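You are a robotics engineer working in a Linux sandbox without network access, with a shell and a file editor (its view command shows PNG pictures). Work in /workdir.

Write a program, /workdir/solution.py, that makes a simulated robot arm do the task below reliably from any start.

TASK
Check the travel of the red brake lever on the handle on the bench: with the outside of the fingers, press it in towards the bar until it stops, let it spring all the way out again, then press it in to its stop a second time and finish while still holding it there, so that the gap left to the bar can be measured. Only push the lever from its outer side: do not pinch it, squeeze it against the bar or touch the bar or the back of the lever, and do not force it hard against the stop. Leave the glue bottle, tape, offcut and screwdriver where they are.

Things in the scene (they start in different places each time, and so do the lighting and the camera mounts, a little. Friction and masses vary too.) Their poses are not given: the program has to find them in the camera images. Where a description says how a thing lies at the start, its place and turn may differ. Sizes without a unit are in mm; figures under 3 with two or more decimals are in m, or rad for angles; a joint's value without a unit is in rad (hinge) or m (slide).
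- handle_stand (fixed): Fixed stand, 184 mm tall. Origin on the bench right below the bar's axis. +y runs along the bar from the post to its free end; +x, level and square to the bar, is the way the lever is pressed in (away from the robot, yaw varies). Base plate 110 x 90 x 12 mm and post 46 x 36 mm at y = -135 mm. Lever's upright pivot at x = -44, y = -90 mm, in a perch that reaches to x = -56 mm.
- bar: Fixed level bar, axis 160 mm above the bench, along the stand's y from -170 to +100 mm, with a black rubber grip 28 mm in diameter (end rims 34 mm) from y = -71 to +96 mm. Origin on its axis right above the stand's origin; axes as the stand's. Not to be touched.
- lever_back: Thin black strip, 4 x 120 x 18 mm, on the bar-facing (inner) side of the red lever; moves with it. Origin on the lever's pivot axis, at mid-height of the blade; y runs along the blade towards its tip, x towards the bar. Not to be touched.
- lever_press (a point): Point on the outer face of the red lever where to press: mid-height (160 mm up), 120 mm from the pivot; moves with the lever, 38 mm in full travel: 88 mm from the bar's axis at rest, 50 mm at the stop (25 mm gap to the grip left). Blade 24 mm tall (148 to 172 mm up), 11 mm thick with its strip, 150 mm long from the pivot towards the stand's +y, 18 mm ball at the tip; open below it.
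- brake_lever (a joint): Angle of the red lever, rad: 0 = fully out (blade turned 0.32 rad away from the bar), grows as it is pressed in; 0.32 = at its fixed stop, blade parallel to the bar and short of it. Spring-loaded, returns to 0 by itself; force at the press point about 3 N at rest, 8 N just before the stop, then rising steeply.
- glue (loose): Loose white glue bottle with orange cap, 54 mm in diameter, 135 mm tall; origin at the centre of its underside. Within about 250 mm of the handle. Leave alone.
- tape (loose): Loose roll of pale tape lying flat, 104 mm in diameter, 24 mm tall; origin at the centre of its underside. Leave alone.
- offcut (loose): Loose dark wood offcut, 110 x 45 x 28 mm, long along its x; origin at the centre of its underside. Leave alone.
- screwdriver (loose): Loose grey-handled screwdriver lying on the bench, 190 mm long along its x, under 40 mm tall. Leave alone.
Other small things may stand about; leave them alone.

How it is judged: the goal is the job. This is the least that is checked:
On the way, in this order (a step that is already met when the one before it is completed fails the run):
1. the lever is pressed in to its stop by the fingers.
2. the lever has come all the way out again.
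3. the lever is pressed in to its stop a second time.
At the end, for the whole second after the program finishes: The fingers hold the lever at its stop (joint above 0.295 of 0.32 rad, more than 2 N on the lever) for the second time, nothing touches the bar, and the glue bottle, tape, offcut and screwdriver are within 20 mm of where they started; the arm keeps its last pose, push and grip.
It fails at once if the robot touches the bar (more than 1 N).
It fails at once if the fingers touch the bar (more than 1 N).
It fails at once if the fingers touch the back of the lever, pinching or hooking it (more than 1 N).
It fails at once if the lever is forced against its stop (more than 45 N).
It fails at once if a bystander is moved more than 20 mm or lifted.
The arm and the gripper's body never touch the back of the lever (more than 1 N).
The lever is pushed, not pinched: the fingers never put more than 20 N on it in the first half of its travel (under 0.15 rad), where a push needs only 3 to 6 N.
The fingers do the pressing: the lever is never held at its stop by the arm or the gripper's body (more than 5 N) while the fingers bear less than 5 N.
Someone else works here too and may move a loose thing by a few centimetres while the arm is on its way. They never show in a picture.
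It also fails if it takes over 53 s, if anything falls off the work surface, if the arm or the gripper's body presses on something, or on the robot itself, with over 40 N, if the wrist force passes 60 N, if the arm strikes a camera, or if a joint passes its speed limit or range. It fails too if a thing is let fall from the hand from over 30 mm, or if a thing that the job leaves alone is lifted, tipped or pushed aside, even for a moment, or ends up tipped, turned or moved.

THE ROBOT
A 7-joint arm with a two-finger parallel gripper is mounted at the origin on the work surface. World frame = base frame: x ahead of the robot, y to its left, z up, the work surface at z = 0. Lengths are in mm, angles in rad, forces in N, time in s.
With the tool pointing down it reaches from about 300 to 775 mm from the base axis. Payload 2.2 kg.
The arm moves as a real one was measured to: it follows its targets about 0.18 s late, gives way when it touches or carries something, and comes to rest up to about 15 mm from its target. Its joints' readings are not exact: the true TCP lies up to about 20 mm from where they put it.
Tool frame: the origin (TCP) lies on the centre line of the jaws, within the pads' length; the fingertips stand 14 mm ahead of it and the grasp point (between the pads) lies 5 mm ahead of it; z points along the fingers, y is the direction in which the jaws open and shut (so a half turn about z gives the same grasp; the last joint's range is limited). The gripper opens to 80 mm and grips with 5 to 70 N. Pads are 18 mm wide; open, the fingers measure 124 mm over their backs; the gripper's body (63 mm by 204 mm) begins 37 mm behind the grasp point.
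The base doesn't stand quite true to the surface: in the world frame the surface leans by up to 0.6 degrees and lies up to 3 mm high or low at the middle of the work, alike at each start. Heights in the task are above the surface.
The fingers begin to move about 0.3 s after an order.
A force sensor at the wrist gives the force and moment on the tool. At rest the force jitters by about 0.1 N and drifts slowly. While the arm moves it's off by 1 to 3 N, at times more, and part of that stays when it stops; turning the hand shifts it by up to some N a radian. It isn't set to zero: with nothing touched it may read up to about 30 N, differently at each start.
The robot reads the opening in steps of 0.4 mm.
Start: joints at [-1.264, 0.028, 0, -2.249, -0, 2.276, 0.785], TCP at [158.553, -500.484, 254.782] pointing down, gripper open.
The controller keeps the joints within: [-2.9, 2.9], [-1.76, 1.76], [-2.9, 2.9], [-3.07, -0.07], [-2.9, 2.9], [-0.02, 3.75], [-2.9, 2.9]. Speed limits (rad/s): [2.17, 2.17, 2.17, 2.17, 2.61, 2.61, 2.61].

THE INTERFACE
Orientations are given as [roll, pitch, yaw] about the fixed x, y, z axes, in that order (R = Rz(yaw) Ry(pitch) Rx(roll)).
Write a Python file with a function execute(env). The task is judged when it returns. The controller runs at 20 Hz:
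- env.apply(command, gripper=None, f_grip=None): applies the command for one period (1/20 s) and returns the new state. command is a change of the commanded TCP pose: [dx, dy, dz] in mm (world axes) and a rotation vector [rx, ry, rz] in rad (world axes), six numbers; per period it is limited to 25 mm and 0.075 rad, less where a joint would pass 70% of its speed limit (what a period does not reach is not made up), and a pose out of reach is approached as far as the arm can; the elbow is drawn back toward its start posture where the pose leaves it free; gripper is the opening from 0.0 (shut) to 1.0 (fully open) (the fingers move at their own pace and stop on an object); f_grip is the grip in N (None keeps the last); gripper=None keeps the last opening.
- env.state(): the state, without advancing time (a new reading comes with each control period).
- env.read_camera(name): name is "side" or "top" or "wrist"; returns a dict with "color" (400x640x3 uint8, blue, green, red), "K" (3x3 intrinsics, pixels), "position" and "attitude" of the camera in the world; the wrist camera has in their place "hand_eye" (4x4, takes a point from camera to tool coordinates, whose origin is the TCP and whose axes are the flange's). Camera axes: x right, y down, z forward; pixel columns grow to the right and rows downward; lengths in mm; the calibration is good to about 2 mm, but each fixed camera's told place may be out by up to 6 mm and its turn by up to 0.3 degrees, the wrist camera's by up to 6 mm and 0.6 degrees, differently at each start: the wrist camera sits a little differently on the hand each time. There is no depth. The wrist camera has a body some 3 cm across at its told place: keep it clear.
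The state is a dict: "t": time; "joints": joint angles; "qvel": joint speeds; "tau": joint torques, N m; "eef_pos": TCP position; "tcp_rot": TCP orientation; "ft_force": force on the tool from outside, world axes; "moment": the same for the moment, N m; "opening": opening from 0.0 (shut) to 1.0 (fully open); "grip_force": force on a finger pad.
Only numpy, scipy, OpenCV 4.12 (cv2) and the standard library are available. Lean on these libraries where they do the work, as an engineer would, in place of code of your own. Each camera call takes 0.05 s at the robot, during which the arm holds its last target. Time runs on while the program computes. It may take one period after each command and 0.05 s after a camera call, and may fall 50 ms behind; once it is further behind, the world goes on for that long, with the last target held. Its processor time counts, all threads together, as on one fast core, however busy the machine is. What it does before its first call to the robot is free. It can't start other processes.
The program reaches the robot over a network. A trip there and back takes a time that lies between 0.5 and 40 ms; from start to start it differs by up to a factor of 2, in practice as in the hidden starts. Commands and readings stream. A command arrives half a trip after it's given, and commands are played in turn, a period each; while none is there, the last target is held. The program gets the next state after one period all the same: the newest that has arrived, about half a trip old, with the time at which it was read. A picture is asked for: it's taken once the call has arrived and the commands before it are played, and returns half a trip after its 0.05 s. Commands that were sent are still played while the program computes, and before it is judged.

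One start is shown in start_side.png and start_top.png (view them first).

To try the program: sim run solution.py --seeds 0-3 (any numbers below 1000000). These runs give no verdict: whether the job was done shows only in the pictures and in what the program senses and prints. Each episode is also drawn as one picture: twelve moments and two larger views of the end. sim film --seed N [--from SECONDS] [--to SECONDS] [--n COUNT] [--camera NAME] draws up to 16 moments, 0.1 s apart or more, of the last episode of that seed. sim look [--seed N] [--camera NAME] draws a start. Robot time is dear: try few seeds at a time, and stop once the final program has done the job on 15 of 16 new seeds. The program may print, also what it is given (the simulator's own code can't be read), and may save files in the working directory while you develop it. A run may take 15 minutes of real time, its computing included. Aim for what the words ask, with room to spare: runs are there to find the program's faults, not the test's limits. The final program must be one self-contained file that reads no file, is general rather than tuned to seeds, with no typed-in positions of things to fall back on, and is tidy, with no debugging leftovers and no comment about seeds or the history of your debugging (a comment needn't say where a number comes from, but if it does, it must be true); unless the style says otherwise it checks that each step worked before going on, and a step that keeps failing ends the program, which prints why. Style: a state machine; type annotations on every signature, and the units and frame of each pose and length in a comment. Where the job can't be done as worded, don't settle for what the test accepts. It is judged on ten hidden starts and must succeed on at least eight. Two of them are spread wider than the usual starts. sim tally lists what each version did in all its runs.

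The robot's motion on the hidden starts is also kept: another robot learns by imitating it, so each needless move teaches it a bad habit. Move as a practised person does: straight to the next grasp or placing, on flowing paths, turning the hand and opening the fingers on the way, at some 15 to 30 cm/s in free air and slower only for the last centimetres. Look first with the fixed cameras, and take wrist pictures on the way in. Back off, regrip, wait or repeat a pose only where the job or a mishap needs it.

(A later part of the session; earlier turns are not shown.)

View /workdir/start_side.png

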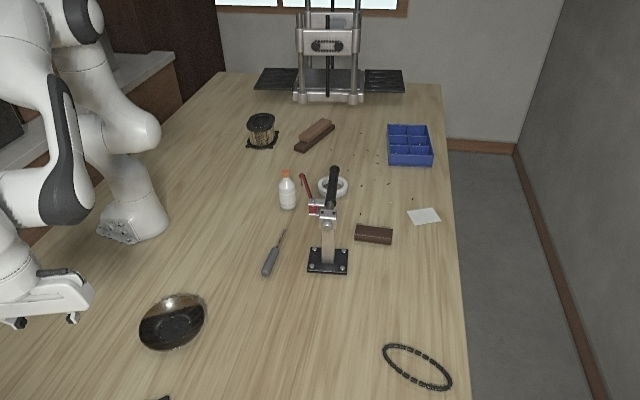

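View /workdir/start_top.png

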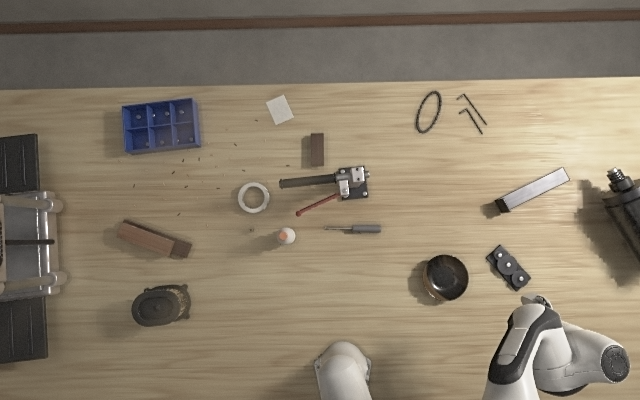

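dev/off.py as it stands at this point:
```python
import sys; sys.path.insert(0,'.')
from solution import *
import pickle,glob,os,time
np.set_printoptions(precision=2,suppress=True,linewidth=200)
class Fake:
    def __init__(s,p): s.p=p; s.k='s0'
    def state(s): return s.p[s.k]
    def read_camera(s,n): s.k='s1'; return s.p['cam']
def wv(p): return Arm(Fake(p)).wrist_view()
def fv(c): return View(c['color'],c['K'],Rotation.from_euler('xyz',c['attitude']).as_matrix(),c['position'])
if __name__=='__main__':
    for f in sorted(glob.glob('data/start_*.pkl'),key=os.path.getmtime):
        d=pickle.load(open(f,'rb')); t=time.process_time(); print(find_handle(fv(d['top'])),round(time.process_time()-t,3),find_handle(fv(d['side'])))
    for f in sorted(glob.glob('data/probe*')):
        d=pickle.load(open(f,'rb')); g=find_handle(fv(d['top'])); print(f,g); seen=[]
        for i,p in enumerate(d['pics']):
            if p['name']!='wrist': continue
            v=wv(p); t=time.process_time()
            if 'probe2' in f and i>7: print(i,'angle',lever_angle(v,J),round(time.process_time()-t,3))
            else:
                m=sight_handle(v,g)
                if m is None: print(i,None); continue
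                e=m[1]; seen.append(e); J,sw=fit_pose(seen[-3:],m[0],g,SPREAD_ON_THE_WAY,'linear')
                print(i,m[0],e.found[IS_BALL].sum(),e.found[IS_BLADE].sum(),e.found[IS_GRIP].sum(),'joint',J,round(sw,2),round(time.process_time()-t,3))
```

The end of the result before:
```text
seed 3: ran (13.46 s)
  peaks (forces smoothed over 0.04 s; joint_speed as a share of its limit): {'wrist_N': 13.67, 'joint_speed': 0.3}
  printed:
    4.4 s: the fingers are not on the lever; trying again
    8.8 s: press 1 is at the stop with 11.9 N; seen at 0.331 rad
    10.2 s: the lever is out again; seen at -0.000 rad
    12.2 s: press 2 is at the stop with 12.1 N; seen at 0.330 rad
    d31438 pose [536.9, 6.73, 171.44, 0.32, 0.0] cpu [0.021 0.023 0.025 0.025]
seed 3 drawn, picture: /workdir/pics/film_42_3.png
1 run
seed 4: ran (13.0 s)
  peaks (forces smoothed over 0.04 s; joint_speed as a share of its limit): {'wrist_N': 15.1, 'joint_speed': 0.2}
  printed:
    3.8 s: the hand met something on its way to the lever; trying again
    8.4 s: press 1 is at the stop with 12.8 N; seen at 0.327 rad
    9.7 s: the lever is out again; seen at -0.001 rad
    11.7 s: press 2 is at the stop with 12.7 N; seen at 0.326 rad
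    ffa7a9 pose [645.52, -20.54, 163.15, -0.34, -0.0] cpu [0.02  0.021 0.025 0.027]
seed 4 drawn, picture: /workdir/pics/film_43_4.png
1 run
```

```bash
cd /workdir; sim run solution.py --seeds 1000-1007 | grep -v 'printed:'
```

```text
seed 1000: ran (9.81 s)
  peaks (forces smoothed over 0.04 s; joint_speed as a share of its limit): {'wrist_N': 14.79, 'joint_speed': 0.21}
    5.3 s: press 1 is at the stop with 12.6 N; seen at 0.312 rad
    6.6 s: the lever is out again; seen at 0.003 rad
    8.5 s: press 2 is at the stop with 12.2 N; seen at 0.310 rad
seed 1001: ran (9.74 s)
  peaks (forces smoothed over 0.04 s; joint_speed as a share of its limit): {'wrist_N': 13.67, 'joint_speed': 0.31}
    5.2 s: press 1 is at the stop with 11.8 N; seen at 0.317 rad
    6.5 s: the lever is out again; seen at 0.027 rad
    8.4 s: press 2 is at the stop with 12.3 N; seen at 0.313 rad
seed 1002: ran (9.52 s)
  peaks (forces smoothed over 0.04 s; joint_speed as a share of its limit): {'wrist_N': 13.79, 'joint_speed': 0.24}
    5.0 s: press 1 is at the stop with 12.2 N; seen at 0.312 rad
    6.2 s: the lever is out again; seen at -0.002 rad
    8.2 s: press 2 is at the stop with 12.3 N; seen at 0.308 rad
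seed 1003: ran (10.3 s)
  peaks (forces smoothed over 0.04 s; joint_speed as a share of its limit): {'wrist_N': 15.01, 'joint_speed': 0.28}
    5.5 s: press 1 is at the stop with 11.9 N; seen at 0.332 rad
    6.9 s: the lever is out again; seen at 0.017 rad
    9.0 s: press 2 is at the stop with 12.6 N; seen at 0.333 rad
seed 1004: ran (9.5 s)
  peaks (forces smoothed over 0.04 s; joint_speed as a share of its limit): {'wrist_N': 15.1, 'joint_speed': 0.3}
    4.9 s: press 1 is at the stop with 12.4 N; seen at 0.316 rad
    6.3 s: the lever is out again; seen at 0.009 rad
    8.2 s: press 2 is at the stop with 12.5 N; seen at 0.314 rad
seed 1005: ran (9.74 s)
  peaks (forces smoothed over 0.04 s; joint_speed as a share of its limit): {'wrist_N': 15.38, 'joint_speed': 0.26}
    5.1 s: press 1 is at the stop with 12.3 N; seen at 0.343 rad
    6.5 s: the lever is out again; seen at -0.012 rad
    8.4 s: press 2 is at the stop with 11.9 N; seen at 0.338 rad
seed 1006: ran (9.94 s)
  peaks (forces smoothed over 0.04 s; joint_speed as a share of its limit): {'wrist_N': 15.61, 'joint_speed': 0.26}
    5.4 s: press 1 is at the stop with 12.8 N; seen at 0.316 rad
    6.7 s: the lever is out again; seen at -0.002 rad
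    8.6 s: press 2 is at the stop with 12.5 N; seen at 0.319 rad
seed 1007: ran (10.23 s)
  peaks (forces smoothed over 0.04 s; joint_speed as a share of its limit): {'wrist_N': 15.18, 'joint_speed': 0.26}
    5.6 s: press 1 is at the stop with 13.3 N; seen at 0.331 rad
    7.0 s: the lever is out again; seen at 0.002 rad
    8.9 s: press 2 is at the stop with 12.4 N; seen at 0.322 rad
seed 1000 drawn, picture: /workdir/pics/film_51_1000.png
seed 1001 drawn, picture: /workdir/pics/film_51_1001.png
seed 1002 drawn, picture: /workdir/pics/film_51_1002.png
seed 1003 drawn, picture: /workdir/pics/film_51_1003.png
seed 1004 drawn, picture: /workdir/pics/film_51_1004.png
seed 1005 drawn, picture: /workdir/pics/film_51_1005.png
seed 1006 drawn, picture: /workdir/pics/film_51_1006.png
seed 1007 drawn, picture: /workdir/pics/film_51_1007.png
8 run
```

```bash
cd /workdir; sim film --seed 1001 --from 6.0 --to 7.3 --n 12 --camera wrist; python3 - <<'E'
import cv2,glob,numpy as np
ims=[cv2.resize(cv2.imread(f)[675:],None,fx=.7,fy=.7,interpolation=cv2.INTER_AREA) for f in sorted(glob.glob('pics/film_51_*'))]
cv2.imwrite('pics/t.png',np.vstack([np.hstack(ims[i:i+2]) for i in range(0,8,2)]))
E
ls -t pics | head -3
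```

View /workdir/pics/t.png

```text
picture: /workdir/pics/part_0_1001.png
t.png
part_0_1001.png
film_51_1007.png
```

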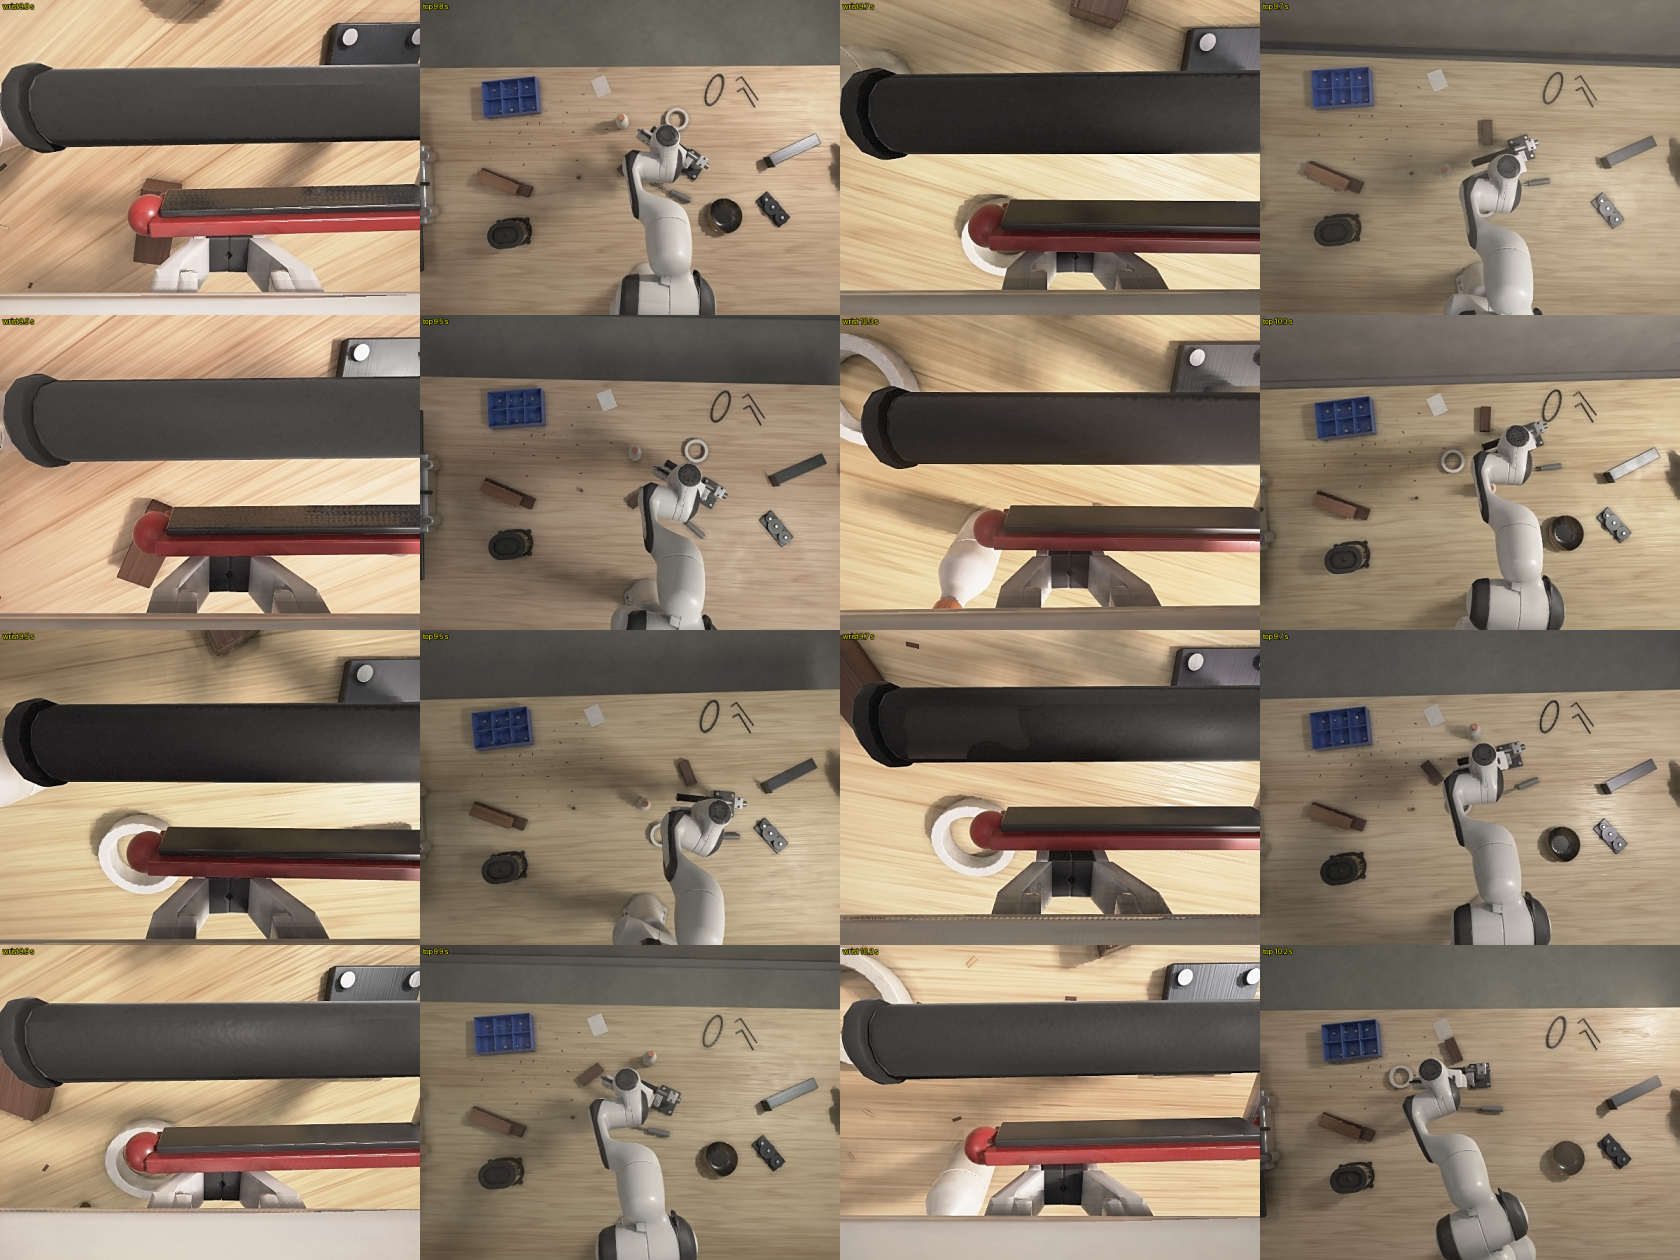

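View /workdir/pics/part_0_1001.png

```bash
cd /workdir; cat > dev/clear.py <<'E'
import sys; sys.path.insert(0,'dev')
from off import *
for f in sorted(glob.glob('data/run_*'),key=os.path.getmtime):
    d=pickle.load(open(f,'rb')); P=d['pose']; ax=turn(P[3])@STROKE_AXIS; L=d['log']
    i0=[i for i,l in enumerate(L) if l['step']=='release'][0]; L=L[i0:]
    dep=np.array([(l['eef_pos']-L[0]['eef_pos'])@ax for l in L]); F=np.array([(L[0]['zero']-l['ft_force'])@ax for l in L]); k=dep.argmin()
    off=np.flatnonzero(F[:k+1]>F[k]+1.8)[-1]; on=k+np.flatnonzero(F[k:]>F[k]+1.8)[0]
    print(f[9:15],'contact ends %.1f  furthest %.1f  touch again %.1f  free for %.2f s  F there %.1f'%(dep[off],dep[k],dep[on],L[on]['t']-L[off]['t'],F[k]))
E
python3 dev/clear.py
```

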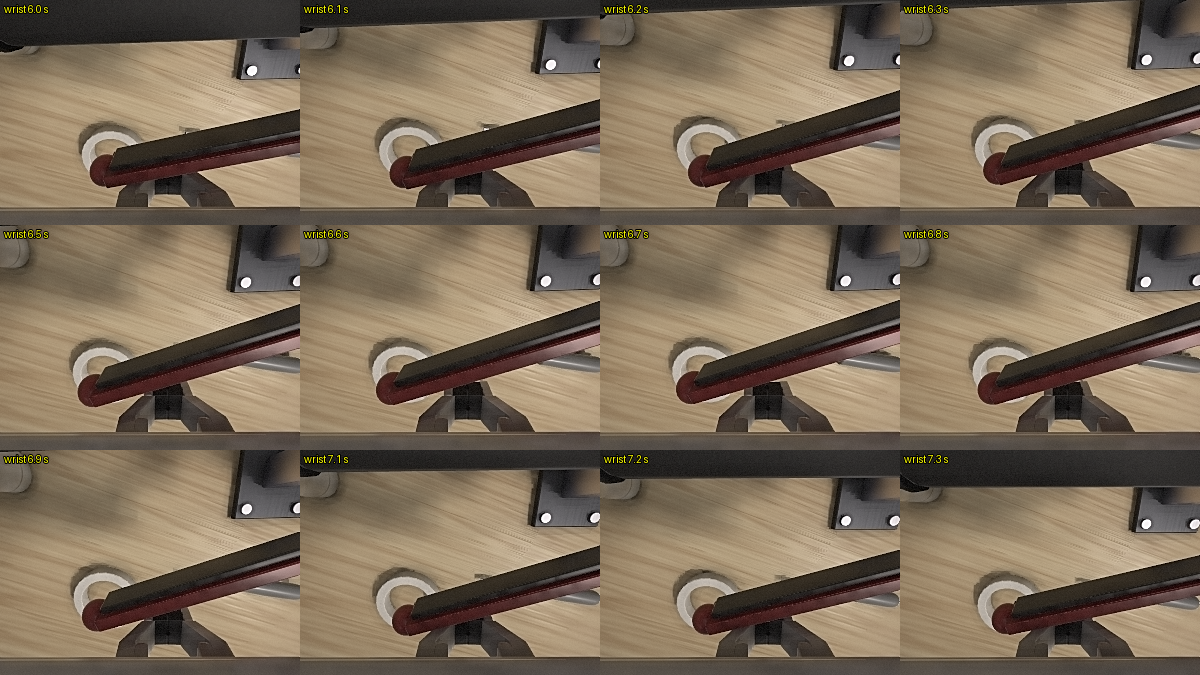

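```text
b3a299 contact ends -43.1  furthest -53.5  touch again -43.3  free for 0.82 s  F there 0.3
5faf8d contact ends -43.4  furthest -53.1  touch again -43.1  free for 0.82 s  F there -0.2
2b41c6 contact ends -40.6  furthest -53.7  touch again -39.1  free for 1.17 s  F there -0.0
3e3220 contact ends -36.6  furthest -52.9  touch again -42.3  free for 1.03 s  F there 0.3
060fa5 contact ends -38.2  furthest -53.7  touch again -41.3  free for 0.97 s  F there -0.3
4e0c7c contact ends -39.3  furthest -53.5  touch again -40.5  free for 0.97 s  F there -0.3
fe9f51 contact ends -46.2  furthest -53.0  touch again -45.8  free for 1.06 s  F there -0.3
b6a547 contact ends -42.2  furthest -53.0  touch again -41.7  free for 0.97 s  F there -0.2
5af325 contact ends -43.1  furthest -53.1  touch again -41.5  free for 0.86 s  F there -0.5
eaab08 contact ends -43.6  furthest -53.2  touch again -41.0  free for 0.93 s  F there -0.5
d31438 contact ends -40.9  furthest -55.2  touch again -40.4  free for 1.12 s  F there 0.7
ffa7a9 contact ends -41.9  furthest -55.9  touch again -39.4  free for 1.02 s  F there -0.3
```

```bash
cd /workdir; sim run solution.py --seeds 52000-52007 | grep -v 'printed:\|drawn'; python3 - <<'E'
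import cv2,glob,numpy as np
ims=[cv2.resize(cv2.imread(f)[675:],None,fx=.7,fy=.7,interpolation=cv2.INTER_AREA) for f in sorted(glob.glob('pics/film_*_5200?.png'))]
cv2.imwrite('pics/t.png',np.vstack([np.hstack(ims[i:i+2]) for i in range(0,8,2)]))
E
sim tally; sed -n '/^# The job/,$p' solution.py; grep -n lambda solution.py
```

View /workdir/pics/t.png

```text
seed 52000: ran (9.64 s)
  peaks (forces smoothed over 0.04 s; joint_speed as a share of its limit): {'wrist_N': 14.53, 'joint_speed': 0.18}
    5.1 s: press 1 is at the stop with 12.6 N; seen at 0.323 rad
    6.4 s: the lever is out again; seen at -0.005 rad
    8.3 s: press 2 is at the stop with 12.4 N; seen at 0.323 rad
seed 52001: ran (10.46 s)
  peaks (forces smoothed over 0.04 s; joint_speed as a share of its limit): {'wrist_N': 14.68, 'joint_speed': 0.25}
    5.8 s: press 1 is at the stop with 12.9 N; seen at 0.337 rad
    7.1 s: the lever is out again; seen at 0.027 rad
    9.2 s: press 2 is at the stop with 12.9 N; seen at 0.337 rad
seed 52002: ran (9.62 s)
  peaks (forces smoothed over 0.04 s; joint_speed as a share of its limit): {'wrist_N': 14.95, 'joint_speed': 0.31}
    5.0 s: press 1 is at the stop with 12.1 N; seen at 0.304 rad
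    6.4 s: the lever is out again; seen at 0.006 rad
    8.3 s: press 2 is at the stop with 12.7 N; seen at 0.309 rad
seed 52003: ran (9.58 s)
  peaks (forces smoothed over 0.04 s; joint_speed as a share of its limit): {'wrist_N': 14.43, 'joint_speed': 0.22}
    5.0 s: press 1 is at the stop with 12.4 N; seen at 0.324 rad
    6.3 s: the lever is out again; seen at -0.009 rad
    8.3 s: press 2 is at the stop with 12.2 N; seen at 0.320 rad
seed 52004: ran (9.82 s)
  peaks (forces smoothed over 0.04 s; joint_speed as a share of its limit): {'wrist_N': 13.48, 'joint_speed': 0.32}
    5.3 s: press 1 is at the stop with 11.6 N; seen at 0.330 rad
    6.6 s: the lever is out again; seen at 0.001 rad
    8.5 s: press 2 is at the stop with 11.9 N; seen at 0.330 rad
seed 52005: ran (10.75 s)
  peaks (forces smoothed over 0.04 s; joint_speed as a share of its limit): {'wrist_N': 13.13, 'joint_speed': 0.26}
    6.1 s: press 1 is at the stop with 11.8 N; seen at 0.316 rad
    7.5 s: the lever is out again; seen at -0.010 rad
    9.4 s: press 2 is at the stop with 11.9 N; seen at 0.303 rad
seed 52006: ran (9.89 s)
  peaks (forces smoothed over 0.04 s; joint_speed as a share of its limit): {'wrist_N': 14.65, 'joint_speed': 0.22}
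    5.3 s: press 1 is at the stop with 12.8 N; seen at 0.313 rad
    6.6 s: the lever is out again; seen at 0.002 rad
    8.6 s: press 2 is at the stop with 12.3 N; seen at 0.315 rad
seed 52007: ran (9.48 s)
  peaks (forces smoothed over 0.04 s; joint_speed as a share of its limit): {'wrist_N': 14.66, 'joint_speed': 0.31}
    4.8 s: press 1 is at the stop with 11.5 N; seen at 0.311 rad
    6.2 s: the lever is out again; seen at 0.005 rad
    8.2 s: press 2 is at the stop with 11.8 N; seen at 0.314 rad
8 run
version 1, dev/grab.py: 24 runs, on seeds 0-23; peak wrist force 0 N, highest fall 0 mm, largest shift of a thing to be left alone 0 mm
version 2, dev/probe.py: 2 runs, on seeds 0-1; peak wrist force 2 N, highest fall 0 mm, largest shift of a thing to be left alone 0 mm
version 3, dev/probe2.py: 2 runs, on seeds 1-2; peak wrist force 14 N, highest fall 0 mm, largest shift of a thing to be left alone 0 mm
version 4, dev/logged.py: 3 runs, on seeds 0-2; peak wrist force 18 N, highest fall 0 mm, largest shift of a thing to be left alone 0 mm
version 5, dev/logged.py: 10 runs, on seeds 1,8-13,16-17,23; peak wrist force 17 N, highest fall 0 mm, largest shift of a thing to be left alone 0 mm
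version 6, dev/fault_high.py: 1 runs, on seeds 3; peak wrist force 14 N, highest fall 0 mm, largest shift of a thing to be left alone 0 mm
version 7, dev/fault_top.py: 1 runs, on seeds 4; peak wrist force 15 N, highest fall 0 mm, largest shift of a thing to be left alone 0 mm
version 8, solution.py as it stands: 16 runs, on seeds 1000-1007,52000-52007; peak wrist force 16 N, highest fall 0 mm, largest shift of a thing to be left alone 0 mm
# The job

class Step(Enum):
    SURVEY = auto()
    APPROACH = auto()
    PRESS = auto()
    CHECK_STOP = auto()
    RELEASE = auto()
    CHECK_OUT = auto()
    WITHDRAW = auto()
    DONE = auto()


class LeverCheck:
    """The state machine: each step's method does the step, checks it and returns the next one."""

    def __init__(self, env: Any) -> None:
        self.arm = Arm(env)
        self.pose = np.zeros(5)           # handle pose, set by the survey
        self.zero = np.zeros(3)           # N, world: the wrist force with nothing touched
        self.stop_depth = 0.0             # mm, where the stop is expected or was last felt
        self.stop_force = STOP_FORCE      # N, the least that a press ends with
        self.presses = 0
        self.mishaps: dict[str, int] = {}

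    def run(self) -> None:
        steps = {Step.SURVEY: self.survey, Step.APPROACH: self.approach, Step.PRESS: self.press,
                 Step.CHECK_STOP: self.check_stop, Step.RELEASE: self.release,
                 Step.CHECK_OUT: self.check_out, Step.WITHDRAW: self.withdraw}
        step = Step.SURVEY
        while step is not Step.DONE:
            step = steps[step]()

    def mishap(self, reason: str) -> None:
        """Note a failed try; one that keeps failing ends the job."""
        self.mishaps[reason] = self.mishaps.get(reason, 0) + 1
        if self.mishaps[reason] >= MAX_TRIES:
            raise Failure(f"{reason} ({MAX_TRIES} tries)")
        print(f"{self.arm.time:.1f} s: {reason}; trying again")

    @property
    def axis(self) -> Array:
        """The stroke's direction (world)."""
        return turn(self.pose[3]) @ STROKE_AXIS

    @property
    def push(self) -> float:
        """The fingers' force on the lever (N) along the stroke."""
        return float((self.zero - self.arm.force(2)) @ self.axis)

    def stroke_point(self, depth: float) -> Array:
        """The TCP's place (mm, world) at `depth` (mm) on the stroke's line."""
        return from_stand(self.pose, TCP_AT_STOP + depth * STROKE_AXIS)

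    def depth(self, point: Array) -> float:
        """Depth (mm) of `point` (mm, world)."""
        return float((point - self.stroke_point(0.0)) @ self.axis)

    def off_line(self, point: Array) -> Array:
        """The way (mm, world) from `point` (mm, world) on to the stroke's line."""
        return self.stroke_point(self.depth(point)) - point

    def slide(self, speed: float) -> None:
        """One period along the stroke at `speed` (mm/s, inwards).

        Small strays from the line are left alone: the pads grip the blade, so steering against
        them would only build up a sideways force.
        """
        stray = self.off_line(self.arm.heading_for)
        steering = STEERING_GAIN * (stray - limited(stray, LINE_SLACK))
        self.arm.drive(speed * self.axis + steering, self.pose[3])

    def halt(self) -> None:
        """Bring the commanded speed down to nothing."""
        while np.any(self.arm.velocity):
            self.arm.drive(np.zeros(3), self.pose[3])

    def ball_in_sight(self) -> bool:
        """Whether the lever's tip should be in the wrist camera's picture."""
        tool = Rotation.from_euler("xyz", self.arm.readings[-1]["tcp_rot"])
        ball = tool.inv().apply(from_lever(self.pose, BALL) - self.arm.position)   # mm, tool
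        return bool(ball[0] < SIGHT_REACH)

    def survey(self) -> Step:
        """Find the handle from above or, failing that, from the side."""
        for camera in ("top", "side"):
            pose = find_handle(self.arm.fixed_view(camera))
            if pose is not None:
                self.pose = pose
                return Step.APPROACH
        self.mishap("the fixed cameras show no red lever beside a black grip")
        return Step.SURVEY

    def approach(self) -> Step:
        """Fly to the lever's outer side, turning the hand and correcting the aim on the way."""
        arm = self.arm
        path = Path(arm.position, self.stroke_point(CLEAR_DEPTH), self.axis)
        first_yaw = arm.attitude.as_euler("xyz")[2]   # rad, world
        surveyed, seen = self.pose, []
        left, speed, next_look = path.length, 0.0, 0.0   # mm, mm/s, s
        self.zero = arm.force(1)
        while left > ARRIVAL_SPEED * PERIOD or len(seen) < len(LOOKS):
            reserve = 0.0   # mm of path
            if len(seen) < len(LOOKS):
                near, reserve = LOOKS[len(seen)]
                distance = np.linalg.norm(arm.position - self.stroke_point(CLEAR_DEPTH))
                if distance < near and arm.time >= next_look and self.ball_in_sight():
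                    edges = sight_handle(arm.wrist_view(), self.pose)
                    next_look = arm.time + 0.2
                    if edges is None:
                        self.mishap(f"wrist look {len(seen) + 1} does not show the lever")
                    else:
                        seen.append(edges)
                        self.pose, _ = fit_pose(seen, self.pose, surveyed, SPREAD_ON_THE_WAY)
                    continue

            room = max(left - reserve, 0.0)
            speed = min(speed + 0.7 * ACCELERATION * PERIOD, CRUISE_SPEED,
                        np.sqrt(ARRIVAL_SPEED ** 2 + 2.0 * SLOWING * left),
                        np.sqrt(1.4 * ACCELERATION * room) if reserve else np.inf)
            here = path.offset(left)
            left -= min(speed * PERIOD, room)
            steering = STEERING_GAIN * (self.stroke_point(CLEAR_DEPTH) + here - arm.heading_for)
            turned = np.sin(np.pi / 2 * min((1.0 - left / path.length) / 0.8, 1.0))
            arm.drive((path.offset(left) - here) / PERIOD + steering,
                      first_yaw + turned * (self.pose[3] - first_yaw))

            if np.linalg.norm(arm.force(2) - self.zero) > BUMP_FORCE:
                self.mishap("the hand met something on its way to the lever")
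                return Step.WITHDRAW
            self.zero += 0.05 * (arm.force(1) - self.zero)
        if arm.readings[-1]["opening"] > 0.05:
            self.mishap("the fingers are not shut")
            return Step.WITHDRAW
        self.zero = arm.force(6)
        return Step.PRESS

    def press(self) -> Step:
        """Push the lever in, slowing near the stop, until the hand stalls with the force risen."""
        arm = self.arm
        while True:
            depth = self.depth(arm.position)
            near_stop = depth > -15.0
            stalled = arm.speed_along(self.axis) < STALL_SPEED
            if near_stop and (self.push > FORCE_LIMIT or (stalled and self.push > self.stop_force)):
                self.halt()
                return Step.CHECK_STOP
            if not near_stop and self.push > self.stop_force + 4.0:
                self.mishap("something blocks the fingers short of the stop")
                return Step.WITHDRAW
            if depth > OVERRUN_DEPTH or (depth > -5.0 and self.push < TOUCH_FORCE):
                self.mishap("the fingers are not on the lever")
                return Step.WITHDRAW

            to_go = max(self.stop_depth - self.depth(arm.heading_for), 0.0)
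            speed = min(STOP_SPEED + 2.0 * to_go, STROKE_SPEED)
            astray = abs(self.off_line(arm.position)[2]) > HEIGHT_TOLERANCE
            about_to_touch = CLEAR_DEPTH + 4.0 < self.depth(arm.heading_for) and depth < -STROKE
            self.slide(0.0 if astray and about_to_touch else speed)

    def check_stop(self) -> Step:
        """See that the blade lies parallel to the bar; the stall stands alone if it can't be seen."""
        angle = lever_angle(self.arm.wrist_view(), self.pose)
        if angle is not None and angle < TRAVEL - ANGLE_TOLERANCE:
            self.mishap("the lever is short of its stop")
            self.stop_force = self.push + 3.0
            return Step.PRESS
        self.presses += 1
        self.stop_depth = self.depth(self.arm.position)
        self.report(f"press {self.presses} is at the stop with {self.push:.1f} N", angle)
        return Step.DONE if self.presses == PRESSES else Step.RELEASE

    def back_to(self, goal: float) -> None:
        """Slide outwards until the TCP is at the depth `goal` (mm)."""
        while self.depth(self.arm.position) > goal + 2.0:
            to_go = max(self.depth(self.arm.heading_for) - goal, 0.0)
            self.slide(-min(np.sqrt(STOP_SPEED ** 2 + 0.6 * ACCELERATION * to_go), RELEASE_SPEED))

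    def release(self) -> Step:
        """Let the lever follow the fingers out until they are clear of it."""
        self.back_to(self.stop_depth + CLEAR_DEPTH)
        return Step.CHECK_OUT

    def check_out(self) -> Step:
        """See that the lever is fully out; the fingers' clearance stands alone if it can't be seen."""
        angle = lever_angle(self.arm.wrist_view(), self.pose)
        if angle is not None and angle > ANGLE_TOLERANCE:
            self.mishap("the lever has not come all the way out")
            self.back_to(self.depth(self.arm.position) - 8.0)
            return Step.CHECK_OUT
        self.zero = self.arm.force(2)
        self.report("the lever is out again", angle)
        return Step.PRESS

    def withdraw(self) -> Step:
        """After a mishap, rise clear of the handle and start the approach afresh."""
        arm = self.arm
        self.halt()
        yaw = arm.attitude.as_euler("xyz")[2]   # rad, world
        if abs(self.off_line(arm.position)[2]) < HEIGHT_TOLERANCE:
            self.back_to(CLEAR_DEPTH)
        top = self.stroke_point(0.0)[2] + HOVER_HEIGHT   # mm, world z
        while arm.position[2] < top - 5.0:
            climb = min(STEERING_GAIN * (top - arm.heading_for[2]), RELEASE_SPEED)
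            arm.drive(np.array([0.0, 0.0, climb]), yaw)
        return Step.APPROACH

    def report(self, event: str, angle: float | None) -> None:
        """Print an event with the lever's `angle` (rad) as the camera saw it."""
        sight = "the camera could not confirm it" if angle is None else f"seen at {angle:.3f} rad"
        print(f"{self.arm.time:.1f} s: {event}; {sight}")


def execute(env: Any) -> None:
    cv2.setNumThreads(1)
    try:
        LeverCheck(env).run()
    except Failure as failure:
        print(f"Stopped: {failure}")
```

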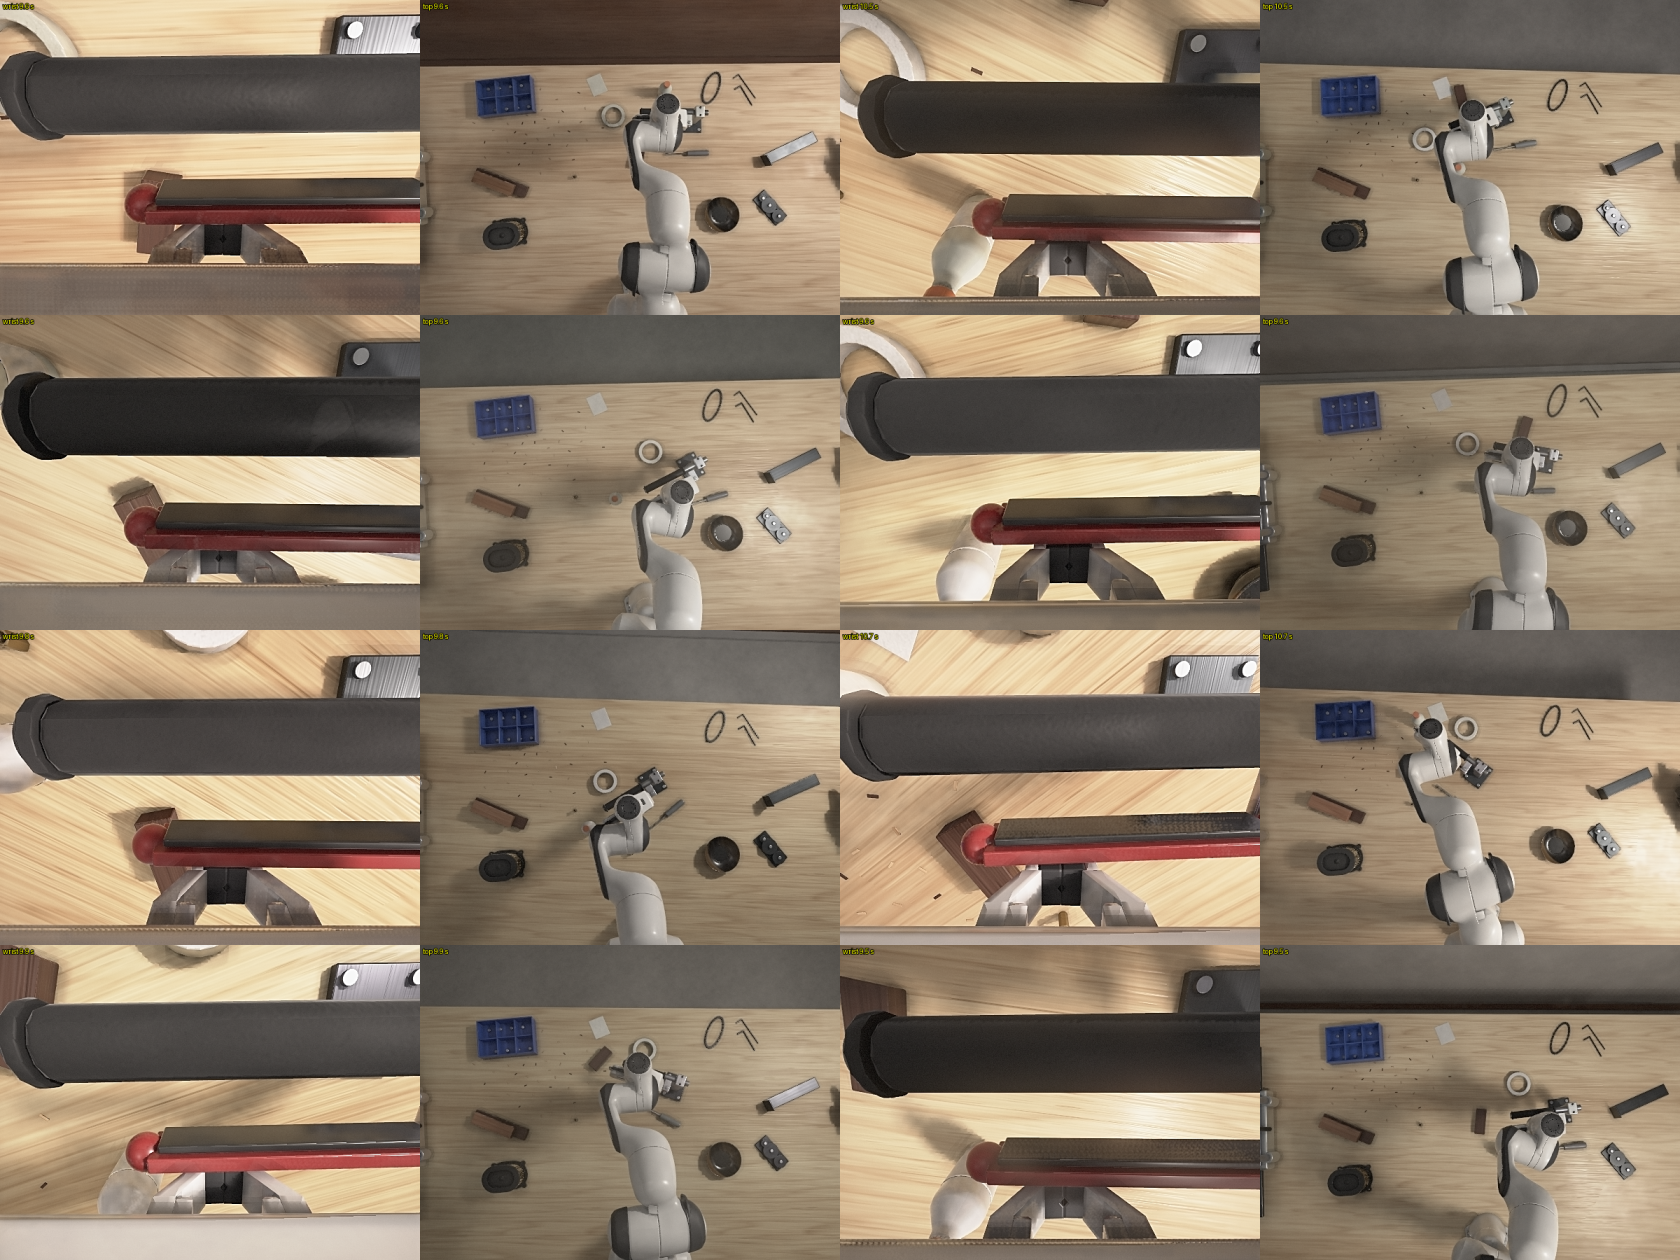

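```bash
cd /workdir; f=$(sim film --seed 52001 --from 6.6 --to 7.9 --n 12 --camera wrist | cut -d' ' -f2); cp $f pics/t.png
```

View /workdir/pics/t.png

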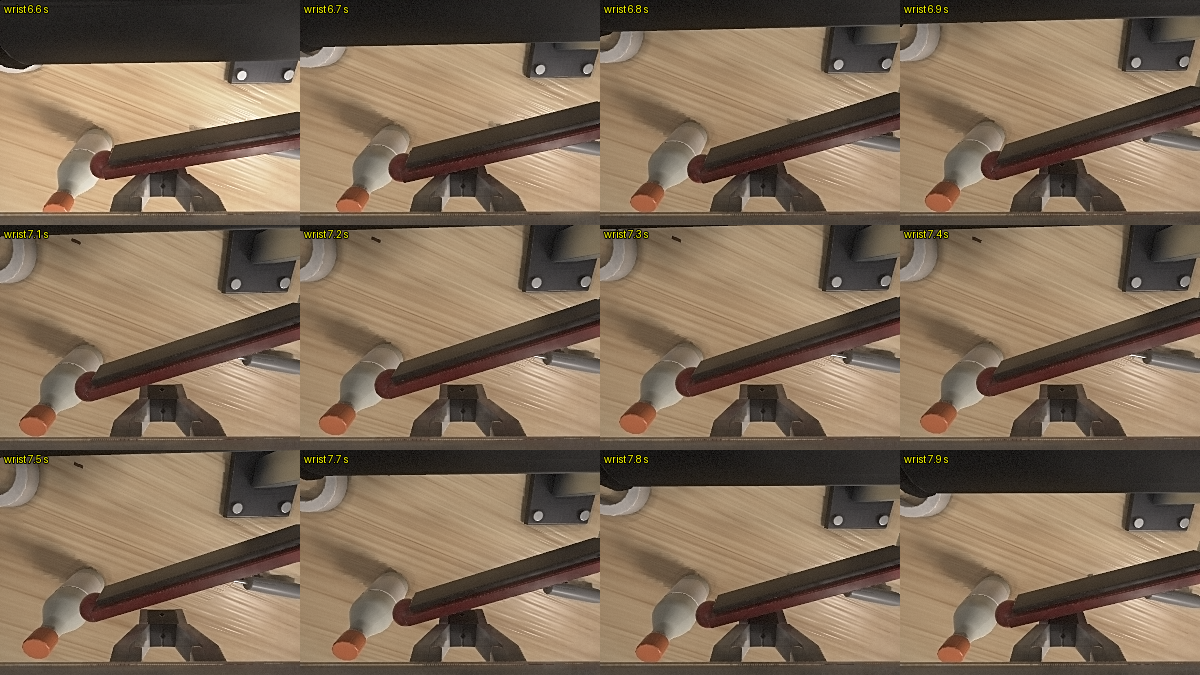

